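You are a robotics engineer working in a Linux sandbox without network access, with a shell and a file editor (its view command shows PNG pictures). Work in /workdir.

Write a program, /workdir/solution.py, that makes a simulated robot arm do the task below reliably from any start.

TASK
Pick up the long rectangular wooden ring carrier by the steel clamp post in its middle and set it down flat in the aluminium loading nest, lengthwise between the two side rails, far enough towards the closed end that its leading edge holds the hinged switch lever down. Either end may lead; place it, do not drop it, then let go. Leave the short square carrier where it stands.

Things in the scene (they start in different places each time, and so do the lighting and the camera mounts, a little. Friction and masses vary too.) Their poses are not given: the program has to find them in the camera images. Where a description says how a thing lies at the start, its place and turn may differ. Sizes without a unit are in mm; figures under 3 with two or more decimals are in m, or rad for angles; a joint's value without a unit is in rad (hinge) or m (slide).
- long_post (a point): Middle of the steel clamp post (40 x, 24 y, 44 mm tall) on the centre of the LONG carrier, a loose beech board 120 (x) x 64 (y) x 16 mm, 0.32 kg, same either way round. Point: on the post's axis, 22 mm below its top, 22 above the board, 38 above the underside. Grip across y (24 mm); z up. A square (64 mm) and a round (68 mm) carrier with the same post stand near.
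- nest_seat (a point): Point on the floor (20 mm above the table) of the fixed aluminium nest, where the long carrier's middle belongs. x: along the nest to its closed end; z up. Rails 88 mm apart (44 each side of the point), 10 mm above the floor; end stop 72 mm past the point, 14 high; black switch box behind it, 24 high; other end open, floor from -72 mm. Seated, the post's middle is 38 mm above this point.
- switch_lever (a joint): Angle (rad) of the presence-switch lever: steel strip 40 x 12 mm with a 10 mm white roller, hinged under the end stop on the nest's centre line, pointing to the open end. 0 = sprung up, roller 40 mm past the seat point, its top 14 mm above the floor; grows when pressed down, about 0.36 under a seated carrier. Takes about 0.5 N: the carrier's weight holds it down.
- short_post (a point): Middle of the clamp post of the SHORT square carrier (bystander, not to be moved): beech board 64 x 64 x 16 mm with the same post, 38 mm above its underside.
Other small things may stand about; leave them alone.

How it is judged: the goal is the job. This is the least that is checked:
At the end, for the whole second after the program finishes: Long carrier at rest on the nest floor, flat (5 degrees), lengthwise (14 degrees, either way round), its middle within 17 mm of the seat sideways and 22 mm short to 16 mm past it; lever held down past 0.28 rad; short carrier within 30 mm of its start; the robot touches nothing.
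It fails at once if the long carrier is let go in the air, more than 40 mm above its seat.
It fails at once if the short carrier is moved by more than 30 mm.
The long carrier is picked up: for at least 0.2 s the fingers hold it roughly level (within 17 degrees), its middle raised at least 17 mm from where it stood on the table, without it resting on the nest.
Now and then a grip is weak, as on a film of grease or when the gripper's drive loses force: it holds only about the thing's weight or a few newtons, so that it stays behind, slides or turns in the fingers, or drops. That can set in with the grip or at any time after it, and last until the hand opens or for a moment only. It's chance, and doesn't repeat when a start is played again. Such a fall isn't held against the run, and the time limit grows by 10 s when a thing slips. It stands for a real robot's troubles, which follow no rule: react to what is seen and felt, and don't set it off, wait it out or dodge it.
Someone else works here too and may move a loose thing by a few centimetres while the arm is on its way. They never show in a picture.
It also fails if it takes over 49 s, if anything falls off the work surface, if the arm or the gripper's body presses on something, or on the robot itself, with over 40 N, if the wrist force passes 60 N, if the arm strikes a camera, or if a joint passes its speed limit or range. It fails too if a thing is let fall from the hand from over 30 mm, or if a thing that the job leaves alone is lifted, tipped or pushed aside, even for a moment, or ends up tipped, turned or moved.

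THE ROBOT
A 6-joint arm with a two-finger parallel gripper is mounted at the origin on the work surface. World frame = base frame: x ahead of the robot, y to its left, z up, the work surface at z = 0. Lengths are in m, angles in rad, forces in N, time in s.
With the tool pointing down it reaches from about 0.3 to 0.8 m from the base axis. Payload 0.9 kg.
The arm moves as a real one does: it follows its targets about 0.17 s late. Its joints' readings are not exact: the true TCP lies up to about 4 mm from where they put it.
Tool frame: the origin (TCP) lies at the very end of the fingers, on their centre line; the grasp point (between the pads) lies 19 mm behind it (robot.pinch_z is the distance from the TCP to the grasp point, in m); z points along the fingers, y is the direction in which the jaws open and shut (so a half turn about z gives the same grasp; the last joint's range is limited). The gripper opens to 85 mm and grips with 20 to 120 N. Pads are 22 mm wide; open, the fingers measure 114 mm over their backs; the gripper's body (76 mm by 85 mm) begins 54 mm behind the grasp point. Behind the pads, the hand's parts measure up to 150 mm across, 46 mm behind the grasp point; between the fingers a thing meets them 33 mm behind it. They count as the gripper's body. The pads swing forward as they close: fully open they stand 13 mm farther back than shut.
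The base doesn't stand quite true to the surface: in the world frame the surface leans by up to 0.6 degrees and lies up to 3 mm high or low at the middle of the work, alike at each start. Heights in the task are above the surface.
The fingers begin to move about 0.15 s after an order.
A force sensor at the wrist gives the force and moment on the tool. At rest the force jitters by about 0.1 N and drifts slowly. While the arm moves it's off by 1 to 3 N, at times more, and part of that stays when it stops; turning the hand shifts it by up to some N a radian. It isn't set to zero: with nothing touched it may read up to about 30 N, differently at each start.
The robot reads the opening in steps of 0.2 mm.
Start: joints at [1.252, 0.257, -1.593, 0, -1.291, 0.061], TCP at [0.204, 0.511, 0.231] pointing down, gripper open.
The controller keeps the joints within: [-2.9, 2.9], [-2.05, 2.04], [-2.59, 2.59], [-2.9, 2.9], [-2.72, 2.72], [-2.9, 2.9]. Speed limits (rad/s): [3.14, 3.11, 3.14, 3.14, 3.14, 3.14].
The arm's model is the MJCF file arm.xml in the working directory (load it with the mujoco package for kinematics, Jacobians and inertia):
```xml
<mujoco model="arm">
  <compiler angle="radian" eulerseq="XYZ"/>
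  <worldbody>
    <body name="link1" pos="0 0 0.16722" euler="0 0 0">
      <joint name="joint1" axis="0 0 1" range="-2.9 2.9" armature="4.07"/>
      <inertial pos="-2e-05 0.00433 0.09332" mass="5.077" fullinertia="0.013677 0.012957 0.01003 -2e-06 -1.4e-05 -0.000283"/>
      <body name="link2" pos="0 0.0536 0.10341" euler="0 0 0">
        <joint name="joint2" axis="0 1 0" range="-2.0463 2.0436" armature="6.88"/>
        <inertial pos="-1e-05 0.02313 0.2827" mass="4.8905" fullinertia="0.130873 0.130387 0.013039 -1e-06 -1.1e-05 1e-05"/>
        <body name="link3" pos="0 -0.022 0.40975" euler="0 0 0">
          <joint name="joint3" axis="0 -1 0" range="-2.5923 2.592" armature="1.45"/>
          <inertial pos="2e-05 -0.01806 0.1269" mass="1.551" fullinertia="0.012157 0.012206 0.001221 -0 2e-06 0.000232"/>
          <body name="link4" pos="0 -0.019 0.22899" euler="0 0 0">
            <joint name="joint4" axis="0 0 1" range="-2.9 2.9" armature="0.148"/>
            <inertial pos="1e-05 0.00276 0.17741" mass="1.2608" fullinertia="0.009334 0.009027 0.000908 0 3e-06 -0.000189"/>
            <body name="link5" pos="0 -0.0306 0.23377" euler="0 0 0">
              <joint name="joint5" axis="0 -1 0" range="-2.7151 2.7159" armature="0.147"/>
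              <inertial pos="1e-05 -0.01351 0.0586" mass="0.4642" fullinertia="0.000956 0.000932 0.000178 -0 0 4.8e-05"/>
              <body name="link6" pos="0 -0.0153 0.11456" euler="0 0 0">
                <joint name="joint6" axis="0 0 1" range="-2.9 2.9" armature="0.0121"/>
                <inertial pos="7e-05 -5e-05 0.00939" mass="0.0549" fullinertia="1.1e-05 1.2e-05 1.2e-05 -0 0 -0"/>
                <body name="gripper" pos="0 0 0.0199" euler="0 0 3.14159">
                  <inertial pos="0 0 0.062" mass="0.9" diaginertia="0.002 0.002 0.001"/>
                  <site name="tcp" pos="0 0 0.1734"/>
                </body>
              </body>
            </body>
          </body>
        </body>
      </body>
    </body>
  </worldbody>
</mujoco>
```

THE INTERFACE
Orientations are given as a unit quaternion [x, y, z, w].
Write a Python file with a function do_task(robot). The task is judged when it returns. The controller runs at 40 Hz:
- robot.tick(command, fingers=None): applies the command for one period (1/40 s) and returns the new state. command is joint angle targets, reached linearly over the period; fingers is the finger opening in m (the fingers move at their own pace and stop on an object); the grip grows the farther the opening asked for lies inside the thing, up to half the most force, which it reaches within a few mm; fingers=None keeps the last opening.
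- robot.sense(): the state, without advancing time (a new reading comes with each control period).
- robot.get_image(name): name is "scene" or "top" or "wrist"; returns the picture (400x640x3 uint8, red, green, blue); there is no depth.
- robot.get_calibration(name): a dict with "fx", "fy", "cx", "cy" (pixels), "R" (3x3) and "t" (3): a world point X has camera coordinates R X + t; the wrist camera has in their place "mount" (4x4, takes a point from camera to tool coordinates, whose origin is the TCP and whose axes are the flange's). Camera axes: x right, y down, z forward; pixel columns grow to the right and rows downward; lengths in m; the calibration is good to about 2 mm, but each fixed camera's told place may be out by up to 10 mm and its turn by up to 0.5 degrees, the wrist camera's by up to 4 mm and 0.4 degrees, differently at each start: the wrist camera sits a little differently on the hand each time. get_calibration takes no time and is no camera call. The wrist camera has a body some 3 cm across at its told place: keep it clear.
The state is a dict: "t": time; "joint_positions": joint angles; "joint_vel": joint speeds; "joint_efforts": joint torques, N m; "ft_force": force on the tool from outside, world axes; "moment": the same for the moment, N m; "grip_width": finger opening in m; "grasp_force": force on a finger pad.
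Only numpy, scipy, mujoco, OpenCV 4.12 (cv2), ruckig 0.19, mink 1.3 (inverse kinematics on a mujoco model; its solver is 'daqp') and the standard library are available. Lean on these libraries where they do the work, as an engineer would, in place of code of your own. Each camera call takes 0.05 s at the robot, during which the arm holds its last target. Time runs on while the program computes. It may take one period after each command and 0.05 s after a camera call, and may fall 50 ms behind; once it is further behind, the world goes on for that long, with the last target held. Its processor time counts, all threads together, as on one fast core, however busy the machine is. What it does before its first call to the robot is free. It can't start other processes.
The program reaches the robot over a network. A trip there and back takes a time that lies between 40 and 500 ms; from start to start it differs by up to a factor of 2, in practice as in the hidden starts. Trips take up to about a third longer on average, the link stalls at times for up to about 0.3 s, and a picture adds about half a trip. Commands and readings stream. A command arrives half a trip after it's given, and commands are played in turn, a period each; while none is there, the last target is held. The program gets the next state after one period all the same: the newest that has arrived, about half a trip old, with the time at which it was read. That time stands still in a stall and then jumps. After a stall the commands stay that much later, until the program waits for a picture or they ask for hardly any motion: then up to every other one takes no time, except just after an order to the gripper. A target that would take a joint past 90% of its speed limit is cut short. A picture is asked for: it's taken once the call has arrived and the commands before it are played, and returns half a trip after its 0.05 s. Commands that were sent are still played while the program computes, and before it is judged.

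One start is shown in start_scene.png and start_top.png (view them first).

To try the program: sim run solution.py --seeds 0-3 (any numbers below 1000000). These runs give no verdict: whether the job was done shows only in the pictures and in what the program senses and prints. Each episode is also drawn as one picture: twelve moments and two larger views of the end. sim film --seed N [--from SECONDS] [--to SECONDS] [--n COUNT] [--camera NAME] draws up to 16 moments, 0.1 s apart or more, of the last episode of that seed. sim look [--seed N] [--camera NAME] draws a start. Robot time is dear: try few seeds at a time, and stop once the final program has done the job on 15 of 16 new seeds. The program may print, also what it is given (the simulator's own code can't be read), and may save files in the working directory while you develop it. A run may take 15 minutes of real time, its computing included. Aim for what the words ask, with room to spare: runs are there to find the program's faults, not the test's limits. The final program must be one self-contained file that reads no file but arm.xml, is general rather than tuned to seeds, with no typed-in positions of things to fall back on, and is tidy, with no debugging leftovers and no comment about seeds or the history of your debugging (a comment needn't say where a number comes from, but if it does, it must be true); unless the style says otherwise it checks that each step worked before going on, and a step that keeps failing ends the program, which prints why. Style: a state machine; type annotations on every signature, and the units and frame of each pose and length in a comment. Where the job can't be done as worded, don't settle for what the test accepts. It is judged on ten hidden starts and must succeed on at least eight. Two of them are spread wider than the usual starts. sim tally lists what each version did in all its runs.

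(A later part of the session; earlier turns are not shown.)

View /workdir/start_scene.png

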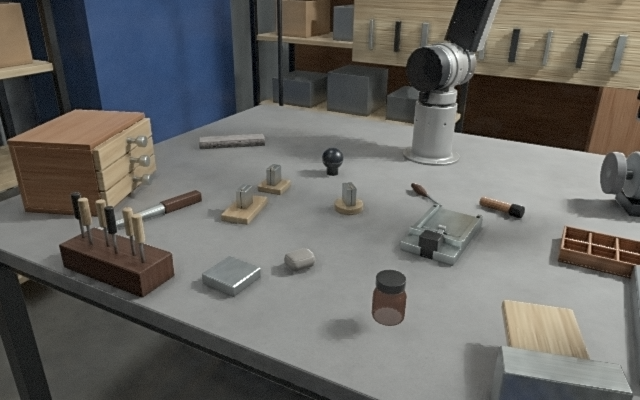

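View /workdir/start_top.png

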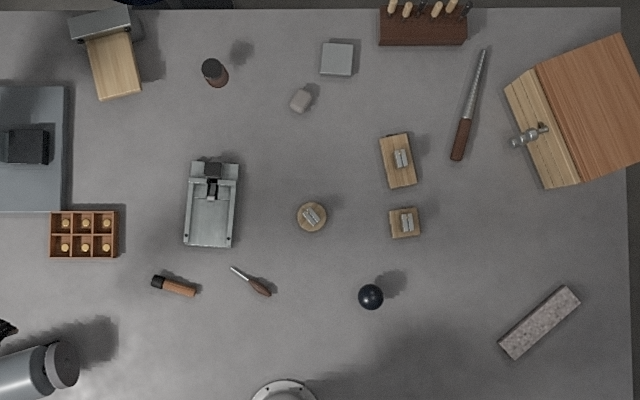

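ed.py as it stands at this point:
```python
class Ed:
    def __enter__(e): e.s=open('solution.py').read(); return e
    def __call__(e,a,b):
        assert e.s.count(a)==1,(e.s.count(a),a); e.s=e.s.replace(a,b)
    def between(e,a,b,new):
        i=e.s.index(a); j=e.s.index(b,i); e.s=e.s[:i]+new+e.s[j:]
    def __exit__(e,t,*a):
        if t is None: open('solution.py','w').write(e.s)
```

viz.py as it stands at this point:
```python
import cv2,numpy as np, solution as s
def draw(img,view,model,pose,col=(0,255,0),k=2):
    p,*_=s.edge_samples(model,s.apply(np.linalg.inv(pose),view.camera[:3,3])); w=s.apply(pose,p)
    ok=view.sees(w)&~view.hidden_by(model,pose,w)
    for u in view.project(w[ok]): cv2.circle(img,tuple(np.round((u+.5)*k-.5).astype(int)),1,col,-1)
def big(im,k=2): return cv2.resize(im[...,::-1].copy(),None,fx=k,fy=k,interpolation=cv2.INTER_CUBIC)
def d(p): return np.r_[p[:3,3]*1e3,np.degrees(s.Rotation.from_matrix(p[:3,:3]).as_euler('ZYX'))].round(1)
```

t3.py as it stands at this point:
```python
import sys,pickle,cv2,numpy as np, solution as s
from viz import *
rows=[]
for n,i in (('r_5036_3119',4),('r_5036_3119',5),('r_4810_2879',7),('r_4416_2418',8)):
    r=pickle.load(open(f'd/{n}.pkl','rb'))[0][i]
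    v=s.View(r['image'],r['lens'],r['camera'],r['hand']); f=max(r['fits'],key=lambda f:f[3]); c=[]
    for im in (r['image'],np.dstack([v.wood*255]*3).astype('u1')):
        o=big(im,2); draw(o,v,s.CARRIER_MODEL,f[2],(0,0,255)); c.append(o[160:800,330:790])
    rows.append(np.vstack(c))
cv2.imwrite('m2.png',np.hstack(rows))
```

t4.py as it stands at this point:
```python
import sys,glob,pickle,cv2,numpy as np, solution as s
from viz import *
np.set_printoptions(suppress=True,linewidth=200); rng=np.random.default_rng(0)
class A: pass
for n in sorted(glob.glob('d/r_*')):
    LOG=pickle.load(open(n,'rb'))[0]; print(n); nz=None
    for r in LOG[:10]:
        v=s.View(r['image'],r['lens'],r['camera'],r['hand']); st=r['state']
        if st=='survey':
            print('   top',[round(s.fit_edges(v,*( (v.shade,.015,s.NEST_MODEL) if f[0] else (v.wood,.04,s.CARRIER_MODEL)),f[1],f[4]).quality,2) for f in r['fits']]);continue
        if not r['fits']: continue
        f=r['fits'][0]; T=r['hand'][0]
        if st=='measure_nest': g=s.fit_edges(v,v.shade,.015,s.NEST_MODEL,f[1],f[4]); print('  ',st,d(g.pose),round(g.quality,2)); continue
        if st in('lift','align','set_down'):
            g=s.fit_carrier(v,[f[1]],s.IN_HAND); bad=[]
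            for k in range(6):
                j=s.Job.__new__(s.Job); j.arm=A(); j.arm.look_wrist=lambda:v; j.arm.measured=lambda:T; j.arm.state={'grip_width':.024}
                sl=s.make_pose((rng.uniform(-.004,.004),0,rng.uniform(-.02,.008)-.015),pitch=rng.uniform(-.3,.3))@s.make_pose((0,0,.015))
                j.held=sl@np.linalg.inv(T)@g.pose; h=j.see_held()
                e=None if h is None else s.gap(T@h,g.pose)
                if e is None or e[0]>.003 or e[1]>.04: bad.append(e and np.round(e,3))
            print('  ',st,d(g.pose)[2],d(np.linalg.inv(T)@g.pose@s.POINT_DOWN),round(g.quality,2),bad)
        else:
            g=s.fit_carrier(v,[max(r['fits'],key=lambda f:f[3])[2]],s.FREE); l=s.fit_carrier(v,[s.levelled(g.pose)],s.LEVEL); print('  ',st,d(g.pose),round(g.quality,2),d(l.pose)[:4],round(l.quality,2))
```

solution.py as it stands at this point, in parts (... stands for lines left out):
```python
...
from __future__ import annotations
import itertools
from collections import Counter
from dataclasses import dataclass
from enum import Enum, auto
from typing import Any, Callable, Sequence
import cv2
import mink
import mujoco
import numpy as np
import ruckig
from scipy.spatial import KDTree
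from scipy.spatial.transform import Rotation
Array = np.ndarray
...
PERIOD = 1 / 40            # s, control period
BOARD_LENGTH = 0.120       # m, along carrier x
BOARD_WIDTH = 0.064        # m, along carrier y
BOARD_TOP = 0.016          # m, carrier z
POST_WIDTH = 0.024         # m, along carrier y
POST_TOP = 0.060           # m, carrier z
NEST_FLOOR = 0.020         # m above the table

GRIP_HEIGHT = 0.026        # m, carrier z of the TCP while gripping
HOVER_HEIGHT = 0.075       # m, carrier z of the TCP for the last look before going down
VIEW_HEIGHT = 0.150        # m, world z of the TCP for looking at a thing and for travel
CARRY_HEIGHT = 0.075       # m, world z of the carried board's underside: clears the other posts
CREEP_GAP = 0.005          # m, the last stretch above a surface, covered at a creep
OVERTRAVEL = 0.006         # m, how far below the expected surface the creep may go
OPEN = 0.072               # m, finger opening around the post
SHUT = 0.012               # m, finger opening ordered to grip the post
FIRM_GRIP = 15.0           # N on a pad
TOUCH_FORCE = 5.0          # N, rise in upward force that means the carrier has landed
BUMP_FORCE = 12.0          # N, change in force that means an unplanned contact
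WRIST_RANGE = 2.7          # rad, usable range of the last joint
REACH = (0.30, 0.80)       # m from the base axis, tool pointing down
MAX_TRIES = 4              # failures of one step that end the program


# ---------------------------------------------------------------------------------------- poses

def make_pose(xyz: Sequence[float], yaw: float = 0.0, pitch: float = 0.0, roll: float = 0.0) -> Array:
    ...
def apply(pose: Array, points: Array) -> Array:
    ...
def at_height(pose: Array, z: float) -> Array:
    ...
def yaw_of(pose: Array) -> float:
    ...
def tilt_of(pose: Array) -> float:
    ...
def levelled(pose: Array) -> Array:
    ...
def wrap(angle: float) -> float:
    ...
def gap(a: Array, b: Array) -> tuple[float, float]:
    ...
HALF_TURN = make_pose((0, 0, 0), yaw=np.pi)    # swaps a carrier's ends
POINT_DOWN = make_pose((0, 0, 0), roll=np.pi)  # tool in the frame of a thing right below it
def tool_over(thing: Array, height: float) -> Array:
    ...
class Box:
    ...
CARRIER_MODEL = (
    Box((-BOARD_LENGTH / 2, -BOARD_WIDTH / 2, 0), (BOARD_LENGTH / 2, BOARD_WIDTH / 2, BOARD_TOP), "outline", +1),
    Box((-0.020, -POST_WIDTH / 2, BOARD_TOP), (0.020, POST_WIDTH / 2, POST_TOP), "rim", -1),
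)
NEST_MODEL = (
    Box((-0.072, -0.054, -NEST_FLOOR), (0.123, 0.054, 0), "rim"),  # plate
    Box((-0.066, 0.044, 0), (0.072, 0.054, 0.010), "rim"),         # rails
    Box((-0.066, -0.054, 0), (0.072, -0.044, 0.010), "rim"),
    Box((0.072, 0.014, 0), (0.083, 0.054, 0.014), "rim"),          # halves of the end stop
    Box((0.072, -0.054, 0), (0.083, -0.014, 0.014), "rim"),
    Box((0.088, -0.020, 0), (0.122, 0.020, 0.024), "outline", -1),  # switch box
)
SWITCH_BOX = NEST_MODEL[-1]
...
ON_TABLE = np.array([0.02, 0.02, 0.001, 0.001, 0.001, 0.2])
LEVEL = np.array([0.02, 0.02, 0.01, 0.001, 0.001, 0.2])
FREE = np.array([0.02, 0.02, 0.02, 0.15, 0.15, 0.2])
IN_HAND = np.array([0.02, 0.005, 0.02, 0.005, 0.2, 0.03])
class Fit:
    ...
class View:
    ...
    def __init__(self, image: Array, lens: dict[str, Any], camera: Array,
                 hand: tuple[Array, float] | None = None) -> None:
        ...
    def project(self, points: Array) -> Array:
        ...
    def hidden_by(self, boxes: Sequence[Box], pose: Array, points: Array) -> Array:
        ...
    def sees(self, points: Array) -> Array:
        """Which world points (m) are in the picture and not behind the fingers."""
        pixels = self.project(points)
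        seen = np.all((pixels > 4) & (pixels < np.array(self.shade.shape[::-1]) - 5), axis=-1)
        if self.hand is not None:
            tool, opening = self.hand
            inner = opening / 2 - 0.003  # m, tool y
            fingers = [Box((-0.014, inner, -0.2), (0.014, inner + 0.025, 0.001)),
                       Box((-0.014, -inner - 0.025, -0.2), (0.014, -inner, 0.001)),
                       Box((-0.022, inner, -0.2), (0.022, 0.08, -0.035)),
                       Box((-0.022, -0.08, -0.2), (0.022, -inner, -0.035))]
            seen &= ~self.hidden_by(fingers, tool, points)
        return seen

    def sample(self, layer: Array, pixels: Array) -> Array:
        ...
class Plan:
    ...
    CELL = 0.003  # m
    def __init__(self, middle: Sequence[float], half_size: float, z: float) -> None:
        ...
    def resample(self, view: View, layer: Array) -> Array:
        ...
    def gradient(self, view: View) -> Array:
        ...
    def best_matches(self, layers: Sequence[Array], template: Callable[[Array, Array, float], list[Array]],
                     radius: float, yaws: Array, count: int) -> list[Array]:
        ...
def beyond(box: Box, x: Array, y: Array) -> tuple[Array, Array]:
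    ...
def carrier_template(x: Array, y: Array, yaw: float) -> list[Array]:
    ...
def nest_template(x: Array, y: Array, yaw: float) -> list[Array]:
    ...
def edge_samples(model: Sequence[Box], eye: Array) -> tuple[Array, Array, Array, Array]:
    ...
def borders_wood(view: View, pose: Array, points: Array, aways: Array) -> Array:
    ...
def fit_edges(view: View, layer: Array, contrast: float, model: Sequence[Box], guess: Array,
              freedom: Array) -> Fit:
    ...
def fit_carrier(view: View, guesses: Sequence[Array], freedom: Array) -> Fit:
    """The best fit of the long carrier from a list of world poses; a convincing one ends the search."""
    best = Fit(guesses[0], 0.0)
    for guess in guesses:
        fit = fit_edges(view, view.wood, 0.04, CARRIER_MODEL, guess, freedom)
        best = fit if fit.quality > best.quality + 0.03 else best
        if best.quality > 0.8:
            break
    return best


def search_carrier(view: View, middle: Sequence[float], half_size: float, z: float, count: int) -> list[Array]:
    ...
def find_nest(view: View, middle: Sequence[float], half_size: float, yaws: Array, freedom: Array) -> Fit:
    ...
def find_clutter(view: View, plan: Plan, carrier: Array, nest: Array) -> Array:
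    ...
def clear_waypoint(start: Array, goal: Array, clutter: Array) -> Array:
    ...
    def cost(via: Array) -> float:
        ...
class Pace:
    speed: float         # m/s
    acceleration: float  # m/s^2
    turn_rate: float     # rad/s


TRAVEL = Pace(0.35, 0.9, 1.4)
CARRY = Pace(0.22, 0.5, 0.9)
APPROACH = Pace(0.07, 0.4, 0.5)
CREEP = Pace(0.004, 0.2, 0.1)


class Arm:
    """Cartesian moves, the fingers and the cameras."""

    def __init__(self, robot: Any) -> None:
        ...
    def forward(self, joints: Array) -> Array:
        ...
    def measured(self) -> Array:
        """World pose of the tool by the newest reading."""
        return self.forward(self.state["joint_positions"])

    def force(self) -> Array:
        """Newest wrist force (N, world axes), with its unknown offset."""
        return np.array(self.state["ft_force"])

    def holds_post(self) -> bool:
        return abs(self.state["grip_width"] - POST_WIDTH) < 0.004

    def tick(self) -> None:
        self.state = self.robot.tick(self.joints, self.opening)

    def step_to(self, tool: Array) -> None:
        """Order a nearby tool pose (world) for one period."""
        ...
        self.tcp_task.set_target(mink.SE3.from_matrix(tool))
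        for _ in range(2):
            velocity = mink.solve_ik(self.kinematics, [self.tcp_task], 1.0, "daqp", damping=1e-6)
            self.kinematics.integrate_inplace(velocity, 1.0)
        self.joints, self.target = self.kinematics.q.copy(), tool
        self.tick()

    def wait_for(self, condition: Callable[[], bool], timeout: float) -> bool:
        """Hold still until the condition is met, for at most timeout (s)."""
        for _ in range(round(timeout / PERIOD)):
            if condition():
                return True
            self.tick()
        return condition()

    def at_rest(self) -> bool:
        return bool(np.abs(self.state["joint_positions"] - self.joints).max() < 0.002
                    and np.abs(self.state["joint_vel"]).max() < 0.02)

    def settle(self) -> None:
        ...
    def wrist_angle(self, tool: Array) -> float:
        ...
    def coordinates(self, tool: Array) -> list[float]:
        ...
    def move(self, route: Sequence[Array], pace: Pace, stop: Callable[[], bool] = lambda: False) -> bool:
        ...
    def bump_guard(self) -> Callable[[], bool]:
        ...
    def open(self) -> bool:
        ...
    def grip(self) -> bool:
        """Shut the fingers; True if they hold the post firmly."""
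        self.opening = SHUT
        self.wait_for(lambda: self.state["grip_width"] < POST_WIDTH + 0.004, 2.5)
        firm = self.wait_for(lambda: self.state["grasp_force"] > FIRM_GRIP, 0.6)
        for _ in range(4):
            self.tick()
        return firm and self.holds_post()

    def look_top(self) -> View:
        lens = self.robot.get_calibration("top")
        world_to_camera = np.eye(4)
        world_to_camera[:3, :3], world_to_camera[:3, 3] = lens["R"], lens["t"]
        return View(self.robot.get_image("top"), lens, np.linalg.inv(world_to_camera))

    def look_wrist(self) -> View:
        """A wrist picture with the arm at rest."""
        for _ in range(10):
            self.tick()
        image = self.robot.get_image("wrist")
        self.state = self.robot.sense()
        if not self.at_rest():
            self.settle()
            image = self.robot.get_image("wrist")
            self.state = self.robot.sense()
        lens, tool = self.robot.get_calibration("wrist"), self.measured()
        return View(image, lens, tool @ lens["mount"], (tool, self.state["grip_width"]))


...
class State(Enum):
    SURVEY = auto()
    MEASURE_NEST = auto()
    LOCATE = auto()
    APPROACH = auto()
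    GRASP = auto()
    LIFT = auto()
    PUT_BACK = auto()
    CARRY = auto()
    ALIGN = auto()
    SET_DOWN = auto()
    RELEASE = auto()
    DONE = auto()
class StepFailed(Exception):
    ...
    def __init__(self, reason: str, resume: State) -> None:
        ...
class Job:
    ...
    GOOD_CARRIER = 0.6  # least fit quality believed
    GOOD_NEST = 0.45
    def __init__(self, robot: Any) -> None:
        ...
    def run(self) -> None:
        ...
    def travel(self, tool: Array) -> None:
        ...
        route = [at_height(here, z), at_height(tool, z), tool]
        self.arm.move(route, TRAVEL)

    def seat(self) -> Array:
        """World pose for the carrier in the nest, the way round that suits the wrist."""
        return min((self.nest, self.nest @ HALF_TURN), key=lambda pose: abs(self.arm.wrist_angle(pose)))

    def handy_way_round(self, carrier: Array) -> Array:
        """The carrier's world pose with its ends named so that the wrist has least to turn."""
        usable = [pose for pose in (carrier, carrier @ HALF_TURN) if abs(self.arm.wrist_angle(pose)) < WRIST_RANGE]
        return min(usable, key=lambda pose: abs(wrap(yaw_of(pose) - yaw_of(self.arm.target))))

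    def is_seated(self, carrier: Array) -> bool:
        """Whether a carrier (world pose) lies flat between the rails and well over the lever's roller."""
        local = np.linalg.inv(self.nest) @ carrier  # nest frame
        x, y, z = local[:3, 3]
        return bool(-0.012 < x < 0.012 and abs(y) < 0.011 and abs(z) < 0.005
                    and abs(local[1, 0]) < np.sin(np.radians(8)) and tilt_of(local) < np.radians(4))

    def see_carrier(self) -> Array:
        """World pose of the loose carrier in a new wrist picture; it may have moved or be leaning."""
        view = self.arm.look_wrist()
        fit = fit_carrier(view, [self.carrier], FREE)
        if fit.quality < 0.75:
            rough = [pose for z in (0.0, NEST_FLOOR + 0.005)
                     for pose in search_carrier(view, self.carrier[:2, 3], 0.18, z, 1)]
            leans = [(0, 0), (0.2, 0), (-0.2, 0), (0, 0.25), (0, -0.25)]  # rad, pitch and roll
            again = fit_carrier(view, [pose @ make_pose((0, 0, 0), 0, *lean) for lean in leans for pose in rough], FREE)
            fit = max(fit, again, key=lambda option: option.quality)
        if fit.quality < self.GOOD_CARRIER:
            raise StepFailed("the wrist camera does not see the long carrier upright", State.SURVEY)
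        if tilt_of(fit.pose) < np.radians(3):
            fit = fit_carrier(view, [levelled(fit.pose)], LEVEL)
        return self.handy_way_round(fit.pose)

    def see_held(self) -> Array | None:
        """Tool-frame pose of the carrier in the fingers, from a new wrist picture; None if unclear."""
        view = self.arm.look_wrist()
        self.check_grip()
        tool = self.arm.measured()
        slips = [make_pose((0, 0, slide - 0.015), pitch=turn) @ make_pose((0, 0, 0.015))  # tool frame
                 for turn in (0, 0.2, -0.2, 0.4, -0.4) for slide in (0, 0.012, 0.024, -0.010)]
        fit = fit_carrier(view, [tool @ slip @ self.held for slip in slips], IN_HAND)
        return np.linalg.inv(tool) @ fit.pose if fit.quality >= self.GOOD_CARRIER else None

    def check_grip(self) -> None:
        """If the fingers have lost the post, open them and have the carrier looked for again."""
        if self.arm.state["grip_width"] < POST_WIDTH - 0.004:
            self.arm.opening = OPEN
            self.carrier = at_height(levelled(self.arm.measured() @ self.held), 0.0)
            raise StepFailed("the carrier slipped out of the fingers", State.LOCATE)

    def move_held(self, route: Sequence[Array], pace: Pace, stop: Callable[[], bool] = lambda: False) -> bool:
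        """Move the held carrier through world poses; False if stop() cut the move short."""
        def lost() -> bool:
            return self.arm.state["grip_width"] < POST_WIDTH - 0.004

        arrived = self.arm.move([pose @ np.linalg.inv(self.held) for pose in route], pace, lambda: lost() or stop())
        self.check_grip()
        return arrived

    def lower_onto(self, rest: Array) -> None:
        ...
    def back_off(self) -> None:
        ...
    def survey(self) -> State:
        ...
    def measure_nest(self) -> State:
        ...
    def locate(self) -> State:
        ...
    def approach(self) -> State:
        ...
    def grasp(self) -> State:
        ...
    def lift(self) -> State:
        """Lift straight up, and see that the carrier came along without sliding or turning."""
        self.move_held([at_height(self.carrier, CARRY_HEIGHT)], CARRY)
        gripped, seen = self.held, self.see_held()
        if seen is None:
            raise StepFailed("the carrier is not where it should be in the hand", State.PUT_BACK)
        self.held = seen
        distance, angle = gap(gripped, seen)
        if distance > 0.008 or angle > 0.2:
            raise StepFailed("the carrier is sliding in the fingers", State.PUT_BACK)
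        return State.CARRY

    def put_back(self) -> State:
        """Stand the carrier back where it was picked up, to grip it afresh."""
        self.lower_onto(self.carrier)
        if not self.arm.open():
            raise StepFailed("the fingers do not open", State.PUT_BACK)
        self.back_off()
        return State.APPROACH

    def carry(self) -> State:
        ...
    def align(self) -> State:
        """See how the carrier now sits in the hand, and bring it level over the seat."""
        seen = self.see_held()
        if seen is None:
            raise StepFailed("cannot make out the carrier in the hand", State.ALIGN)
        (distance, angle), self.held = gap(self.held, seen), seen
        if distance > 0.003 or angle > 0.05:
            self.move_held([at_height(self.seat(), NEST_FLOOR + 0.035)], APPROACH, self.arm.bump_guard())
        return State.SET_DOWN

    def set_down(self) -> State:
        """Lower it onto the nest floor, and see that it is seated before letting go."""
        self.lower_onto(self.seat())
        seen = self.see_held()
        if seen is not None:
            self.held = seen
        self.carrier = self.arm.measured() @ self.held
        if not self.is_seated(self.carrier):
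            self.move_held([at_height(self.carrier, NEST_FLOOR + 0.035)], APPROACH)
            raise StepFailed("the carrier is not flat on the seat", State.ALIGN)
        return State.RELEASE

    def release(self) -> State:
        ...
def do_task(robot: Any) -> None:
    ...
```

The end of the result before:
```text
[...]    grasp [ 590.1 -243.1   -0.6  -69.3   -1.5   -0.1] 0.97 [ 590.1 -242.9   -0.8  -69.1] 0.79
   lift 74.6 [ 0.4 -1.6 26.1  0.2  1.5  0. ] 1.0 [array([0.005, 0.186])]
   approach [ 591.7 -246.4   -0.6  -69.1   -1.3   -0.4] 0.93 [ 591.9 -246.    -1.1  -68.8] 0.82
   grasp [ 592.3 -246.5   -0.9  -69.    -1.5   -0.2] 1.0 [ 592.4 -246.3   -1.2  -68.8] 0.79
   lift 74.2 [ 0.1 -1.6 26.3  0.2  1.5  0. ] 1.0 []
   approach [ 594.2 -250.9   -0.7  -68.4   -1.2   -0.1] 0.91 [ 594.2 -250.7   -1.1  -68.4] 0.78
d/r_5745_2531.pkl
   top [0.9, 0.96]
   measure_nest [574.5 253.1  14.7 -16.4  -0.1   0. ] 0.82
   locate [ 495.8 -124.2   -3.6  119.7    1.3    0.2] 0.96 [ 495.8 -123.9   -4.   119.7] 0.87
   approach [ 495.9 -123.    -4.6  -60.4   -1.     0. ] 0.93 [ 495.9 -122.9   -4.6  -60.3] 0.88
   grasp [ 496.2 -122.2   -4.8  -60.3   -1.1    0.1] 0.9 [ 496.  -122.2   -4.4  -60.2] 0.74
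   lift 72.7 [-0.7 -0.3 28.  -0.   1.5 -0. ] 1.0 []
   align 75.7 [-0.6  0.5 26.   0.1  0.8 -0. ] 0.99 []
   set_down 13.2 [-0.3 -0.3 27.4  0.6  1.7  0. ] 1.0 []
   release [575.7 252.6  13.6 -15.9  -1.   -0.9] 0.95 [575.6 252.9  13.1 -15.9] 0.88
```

```bash
cd /workdir; python - <<'E'
from ed import Ed
with Ed() as r:
    r.between("            inner = opening / 2","            seen &= ~",'''            inner = opening / 2 - 0.002  # m, tool y
            fingers = [Box((-0.012, inner, -0.2), (0.012, inner + 0.014, -0.002)),  # pads
                       Box((-0.012, -inner - 0.014, -0.2), (0.012, -inner, -0.002)),
                       Box((-0.020, inner, -0.2), (0.020, 0.08, -0.042)),           # knuckles
                       Box((-0.020, -0.08, -0.2), (0.020, -inner, -0.042))]
''')
    r("if best.quality > 0.8:","if best.quality > 0.93:")
E
python t4.py | grep -E 'lift|align|set_'
cat > t3.py <<'E'
import sys,pickle,cv2,numpy as np, solution as s
from viz import *
rows=[]
for n,i in (('r_4200_2643',5),('r_4416_2418',7),('r_4454_2605',7),('r_4416_2418',8)):
    r=pickle.load(open(f'd/{n}.pkl','rb'))[0][i]
    v=s.View(r['image'],r['lens'],r['camera'],r['hand']); f=s.fit_carrier(v,[r['fits'][0][1]],s.IN_HAND if i<8 else s.FREE); c=[]
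    for im in (r['image'],np.dstack([v.wood*255]*3).astype('u1')):
        o=big(im,2); draw(o,v,s.CARRIER_MODEL,f.pose,(0,0,255)); c.append(o[160:800,330:790])
    rows.append(np.vstack(c))
cv2.imwrite('m2.png',np.hstack(rows))
E
python t3.py
```

View /workdir/m2.png

```text
   lift 66.6 [-0.6 -2.5 34.1 -0.   1.4  0.1] 0.96 []
   align 76.1 [-0.5 -2.8 29.8 -0.2 -0.3 -0. ] 0.94 []
   set_down 15.5 [-0.5 -2.5 29.9 -0.1 -0.1  0. ] 0.97 []
   lift 74.3 [-0.7  0.2 26.3  0.2  1.1  0. ] 0.99 []
   align 77.1 [-0.7  1.  23.5  0.  -0.  -0.1] 1.0 []
   set_down 21.9 [-0.4  0.3 20.7  0.  -0.8  0.1] 0.99 []
   lift 74.0 [-0.3 -1.4 26.6  0.3  0.8  0.1] 0.98 []
   align 77.1 [-0.2 -0.2 24.3  0.1 -0.1  0. ] 0.98 []
   set_down 16.1 [ 0.3 -0.9 25.9  0.2  1.1  0.1] 1.0 []
   lift 72.8 [-0.3  1.5 27.9  0.2  0.2  0. ] 0.97 []
   align 75.5 [-0.2  1.6 27.9  0.2  0.6 -0. ] 0.99 []
   set_down 13.9 [-0.1  1.4 28.   0.5  0.8 -0.2] 0.98 []
   lift 74.7 [ 0.4  1.  26.  -0.1  1.2 -0.1] 0.97 []
   align 76.3 [-0.1  1.2 26.6  0.2  1.1 -0.1] 0.96 []
   set_down 16.5 [-0.2  1.3 26.2 -0.1  1.  -0. ] 0.96 []
   align 55.9 [ 0.1  1.2 25.6 -0.2  0.9  0. ] 0.94 []
   set_down 16.8 [-0.3  1.3 26.2 -0.1  0.8 -0. ] 0.95 []
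   lift 74.9 [ 0.4 -1.6 25.8  0.1  1.4  0.1] 0.97 []
   lift 74.5 [ 0.1 -1.6 26.   0.2  1.4  0.1] 0.97 []
   lift 73.0 [-0.7 -0.2 27.6 -0.1  1.3  0.2] 0.98 []
   align 75.8 [-0.6  0.4 26.   0.2  0.8 -0. ] 0.99 []
   set_down 13.5 [-0.3 -0.1 27.   0.3  1.4  0. ] 0.98 []
```

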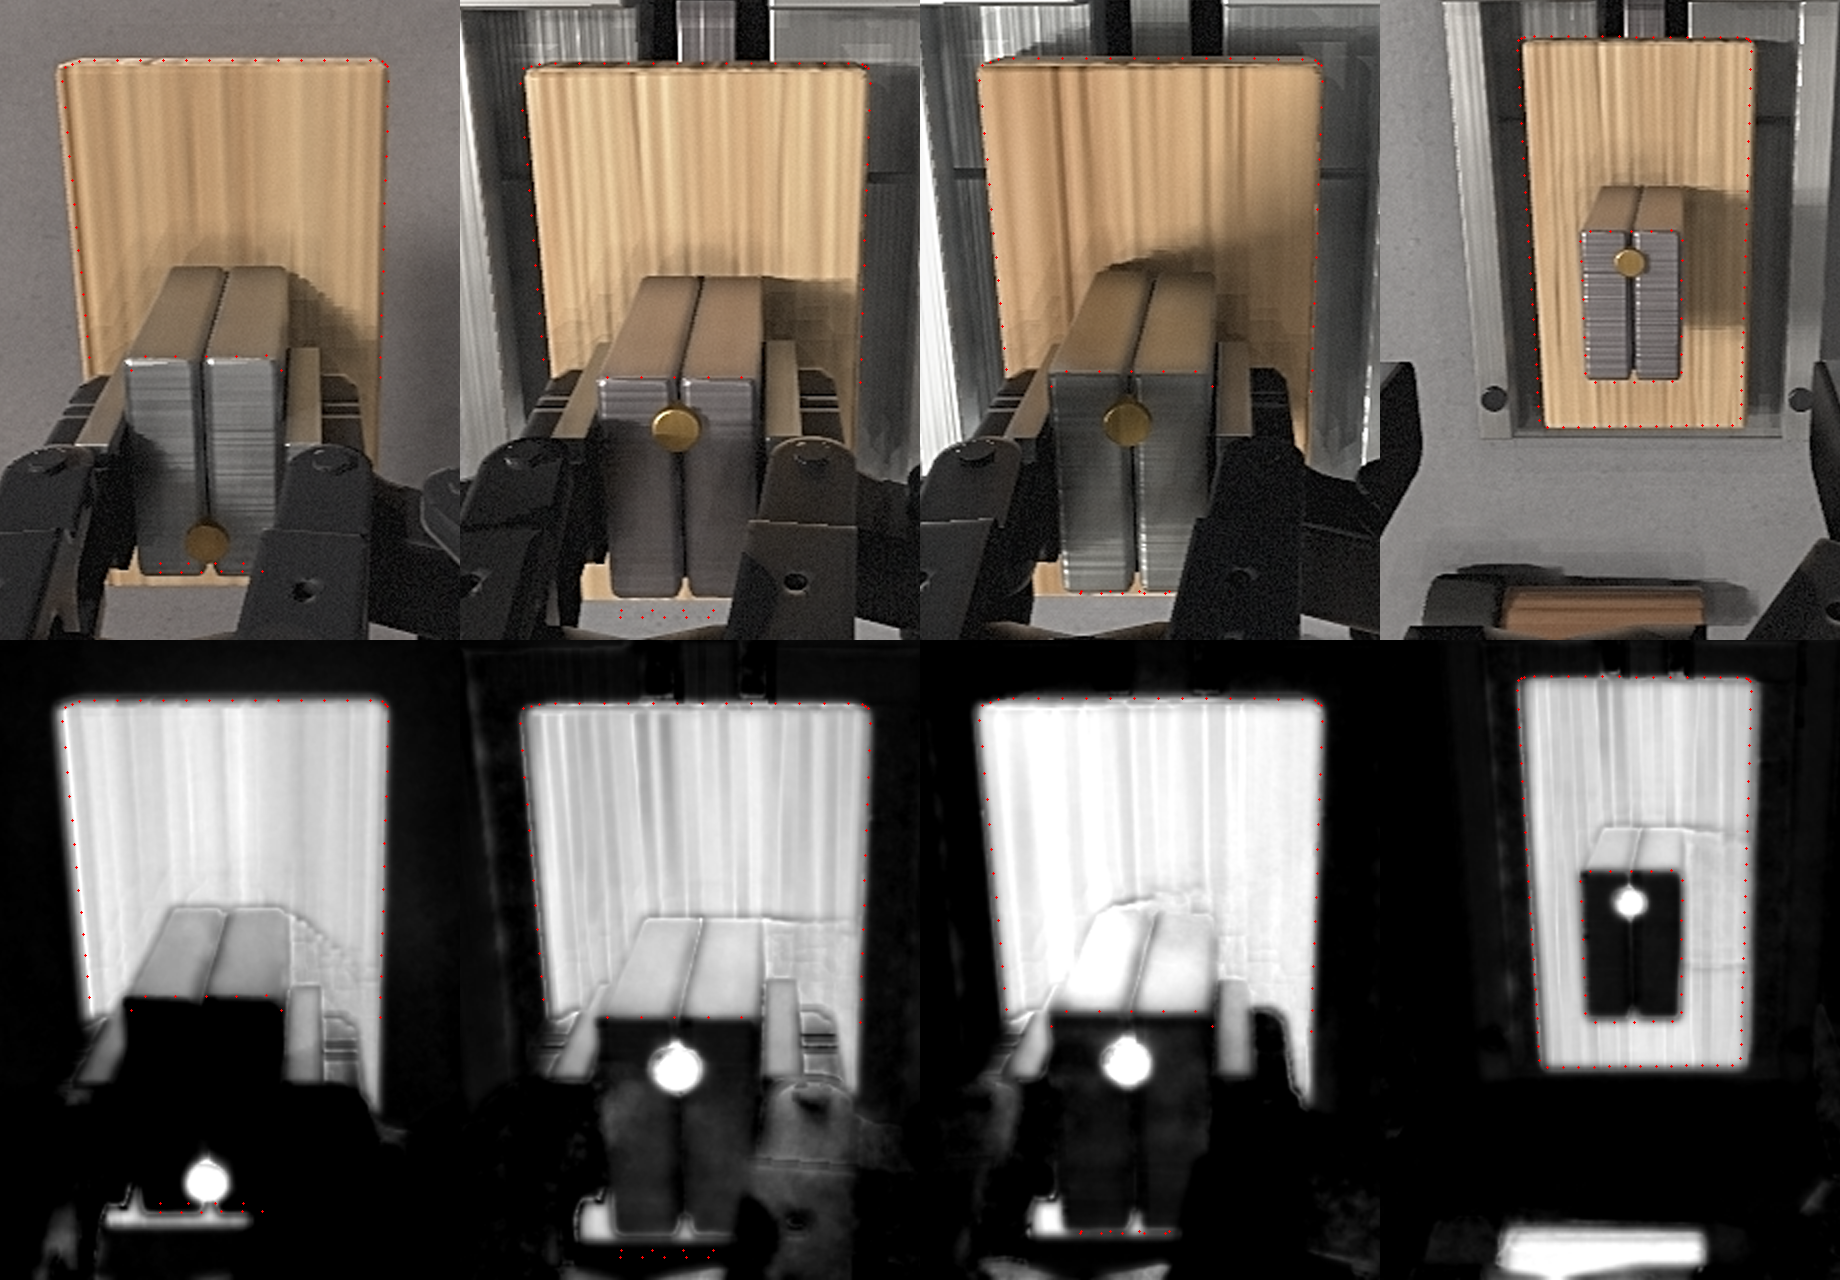

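```bash
cd /workdir; python - <<'E'
from ed import Ed
with Ed() as r:
    r("CREEP_GAP = 0.005 ","CREEP_GAP = 0.006 ")
    r("OVERTRAVEL = 0.006 ","OVERTRAVEL = 0.009 ")
    r("APPROACH = Pace(0.07,","APPROACH = Pace(0.06,")
    r("WRIST_RANGE = 2.7 ","WRIST_RANGE = 2.5 ")
    r("# rad, usable range of the last joint","# rad, planned range of the last joint, leaving room for corrections")
    r(".max() < 0.002\n",".max() < 0.008\n")
    r('''    def holds_post(self) -> bool:
        return abs(self.state["grip_width"] - POST_WIDTH) < 0.004
''','''    def grips_firmly(self) -> bool:
        return abs(self.state["grip_width"] - POST_WIDTH) < 0.004 and self.state["grasp_force"] > FIRM_GRIP

    def grips_nothing(self) -> bool:
        return self.state["grip_width"] < POST_WIDTH - 0.004
''')
    r.between('''        firm = self.wait_for(''','''    def look_top''','''        self.wait_for(self.grips_firmly, 0.6)
        self.pause(0.1)
        return self.grips_firmly()

''')
    r('''    def wait_for(''','''    def pause(self, duration: float) -> None:
        """Hold still for a duration (s)."""
        for _ in range(round(duration / PERIOD)):
            self.tick()

    def wait_for(''')
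    r('''        for _ in range(10):
            self.tick()
''','''        self.pause(0.35)
''')
    r.between("    def handy_way_round","    def is_seated",'''    def handy_way_round(self, carrier: Array) -> Array:
        """The carrier's world pose with its ends named so that the wrist turns little and its
        camera keeps to the nest's side, away from the things around the work area."""
        inwards = self.nest[:2, 3] - carrier[:2, 3]  # m, world
        inwards = inwards / max(np.linalg.norm(inwards), 0.3)
        usable = [pose for pose in (carrier, carrier @ HALF_TURN) if abs(self.arm.wrist_angle(pose)) < WRIST_RANGE]
        return min(usable, key=lambda pose: self.turn_to(pose) - 0.8 * pose[:2, 0] @ inwards)

    def turn_to(self, pose: Array) -> float:
        """How far (rad) the hand's heading is from that of a world pose."""
        return abs(wrap(yaw_of(pose) - yaw_of(self.arm.target)))

''')
    r("        return self.handy_way_round(fit.pose)\n","        return min((fit.pose, fit.pose @ HALF_TURN), key=self.turn_to)\n")
    r("-0.012 < x < 0.012 and abs(y) < 0.011 and abs(z) < 0.005","abs(x) < 0.012 and abs(y) < 0.012 and abs(z) < 0.008")
    r('''        if self.arm.state["grip_width"] < POST_WIDTH - 0.004:
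            self.arm.opening''','''        if self.arm.grips_nothing():
            self.arm.opening''')
    r.between('''        def lost()''','''        self.check_grip()
        return arrived''','''        tools = [pose @ np.linalg.inv(self.held) for pose in route]  # world
        arrived = self.arm.move(tools, pace, lambda: self.arm.grips_nothing() or stop())
''')
    r.between("    def see_held","    def check_grip",'''    def measure_held(self) -> bool:
        """Update how the carrier sits in the fingers from a new wrist picture; False if that is unclear."""
        view = self.arm.look_wrist()
        self.check_grip()
        tool = self.arm.measured()
        pivot = make_pose((0, 0, -self.arm.robot.pinch_z))  # grasp point, tool frame
        slips = [pivot @ make_pose((0, 0, slide), pitch=turn) @ np.linalg.inv(pivot)
                 for turn in (0, 0.2, -0.2, 0.4, -0.4) for slide in (0, 0.012, 0.024, -0.012)]  # rad, m
        fit = fit_carrier(view, [tool @ slip @ self.held for slip in slips], IN_HAND)
        if fit.quality >= self.GOOD_CARRIER:
            self.held = np.linalg.inv(tool) @ fit.pose
        return fit.quality >= self.GOOD_CARRIER

''')
    r.between("        gripped, seen = self.held","    def put_back",'''        gripped = self.held
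        seen = self.measure_held()
        distance, angle = gap(gripped, self.held)
        if not self.arm.grips_firmly() or distance > 0.012 or angle > 0.2:
            raise StepFailed("the grip is not holding the carrier", State.PUT_BACK)
        if not seen:
            raise StepFailed("cannot make out the carrier in the hand", State.PUT_BACK)
        return State.CARRY

''')
    r.between('''        seen = self.see_held()
        if seen is None:''',"        if distance > 0.003",'''        before = self.held
        if not self.measure_held():
            print("Cannot make out the carrier in the hand; lowering it by feel.")
        distance, angle = gap(before, self.held)
''')
    r.between('''        seen = self.see_held()''',"        self.carrier = self.arm.measured() @ self.held","        self.measure_held()\n")
    r('''        if distance > 0.003 or angle > 0.05:
            self.move_held([at_height(self.seat(), NEST_FLOOR + 0.035)]''','''        if distance > 0.003 or angle > 0.05:
            self.move_held([at_height(self.seat(), ALIGN_HEIGHT)]''')
    r("at_height(self.carrier, NEST_FLOOR + 0.035)","at_height(self.carrier, ALIGN_HEIGHT)")
    r("CREEP_GAP =","ALIGN_HEIGHT = 0.055       # m, world z of the board's underside for corrections over the nest\nCREEP_GAP =")
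E
sed -i 's/j.arm.state={.grip_width.:.024}/j.arm.grips_nothing=lambda:False; j.arm.robot=A(); j.arm.robot.pinch_z=.0187/; s/h=j.see_held()/h=j.held if not j.measure_held() else j.held/' t4.py
mk(){ cat > f_drop.py <<E
def FAULT(job,cur):
    a=job.arm; n=[0]; tk=a.tick
    def tick():
        if n[0]==0 and cur[0]=='$1' and ($2): n[0]=1; print('injected at',a.state['t'])
        if 0<n[0]<=$3:
            n[0]+=1; a.state=a.robot.tick(a.joints,.026)
        else: tk()
    a.tick=tick
E
cat solution.py hook.py f_drop.py > dbg.py; }
mk carry "np.linalg.norm(a.target[:2,3]-job.nest[:2,3])<.2" 10; sim run dbg.py --seeds 8
mk carry "np.linalg.norm(a.target[:2,3]-job.nest[:2,3])<.035" 10; sim run dbg.py --seeds 9
```

```text
seed 8: ran (30.42 s, 0.68 s of it while the program computed)
  peaks (forces smoothed over 0.04 s; joint_speed as a share of its limit): {'wrist_N': 15.79, 'joint_speed': 0.51}; upsets: ['long was moved 16 mm at 4.7 s']
  printed:
    6.8 s, APPROACH: the carrier has moved
    injected at 13.6667
    14.8 s, CARRY: the carrier slipped out of the fingers
    29.1 s: the long carrier is seated in the nest.
    survey@0.0 measure_nest@0.0 locate@2.9 approach@5.6 approach@6.8 grasp@8.0 lift@10.2 carry@11.6 locate@14.8 approach@15.8 grasp@17.3 lift@19.5 carry@21.0 align@22.2 set_down@22.7 release@27.2
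    q [('surv', 4, 0.9), ('meas', 1, 0.78), ('loca', 1, 0.76), ('appr', 3, 0.95), ('appr', 2, 0.99), ('gras', 1, 0.98), ('lift', 1, 0.98), ('loca', 3, 0.99), ('appr', 2, 0.95), ('gras', 1, 0.99), ('lift', 1, 0.96), ('alig', 1, 0.93), ('set_', 3, 0.94), ('rele', 2, 0.93)]
    nest [503.8, 312.3, 17.6, 11.8, 0.0, 0.0] held [1.2, -1.2, 22.2, -0.1, -0.1, 0.1] final in nest [1.2, -0.0, -2.9, -0.2, -0.0, -0.0]
    r_5038_3123
seed 8 drawn, picture: /workdir/pics/film_10_8.png
1 run
seed 9: ran (27.38 s, 0.54 s of it while the program computed)
  peaks (forces smoothed over 0.04 s; joint_speed as a share of its limit): {'wrist_N': 17.72, 'joint_speed': 0.39}; upsets: ['long was moved 22 mm at 4.1 s']
  printed:
    injected at 11.875
    12.9 s, ALIGN: the carrier slipped out of the fingers
    26.0 s: the long carrier is seated in the nest.
    survey@0.0 measure_nest@0.0 locate@2.7 approach@4.9 grasp@6.2 lift@8.4 carry@9.8 align@12.3 locate@12.9 approach@14.0 grasp@15.2 lift@17.4 carry@18.6 align@19.4 set_down@19.8 release@24.2
    q [('surv', 2, 0.98), ('meas', 1, 0.72), ('loca', 12, 0.93), ('appr', 2, 0.96), ('gras', 1, 0.98), ('lift', 1, 0.98), ('alig', 0, 0), ('loca', 1, 0.95), ('appr', 1, 0.98), ('gras', 1, 0.92), ('lift', 1, 0.97), ('alig', 2, 0.95), ('set_', 1, 0.97), ('rele', 2, 0.96)]
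    nest [480.0, 297.6, 19.8, 11.4, 0.0, 0.0] held [-0.1, 1.3, 25.3, 0.1, -0.2, -0.3] final in nest [0.9, -0.1, -4.9, -0.6, -0.0, -0.0]
    r_4799_2976
seed 9 drawn, picture: /workdir/pics/film_11_9.png
1 run
```

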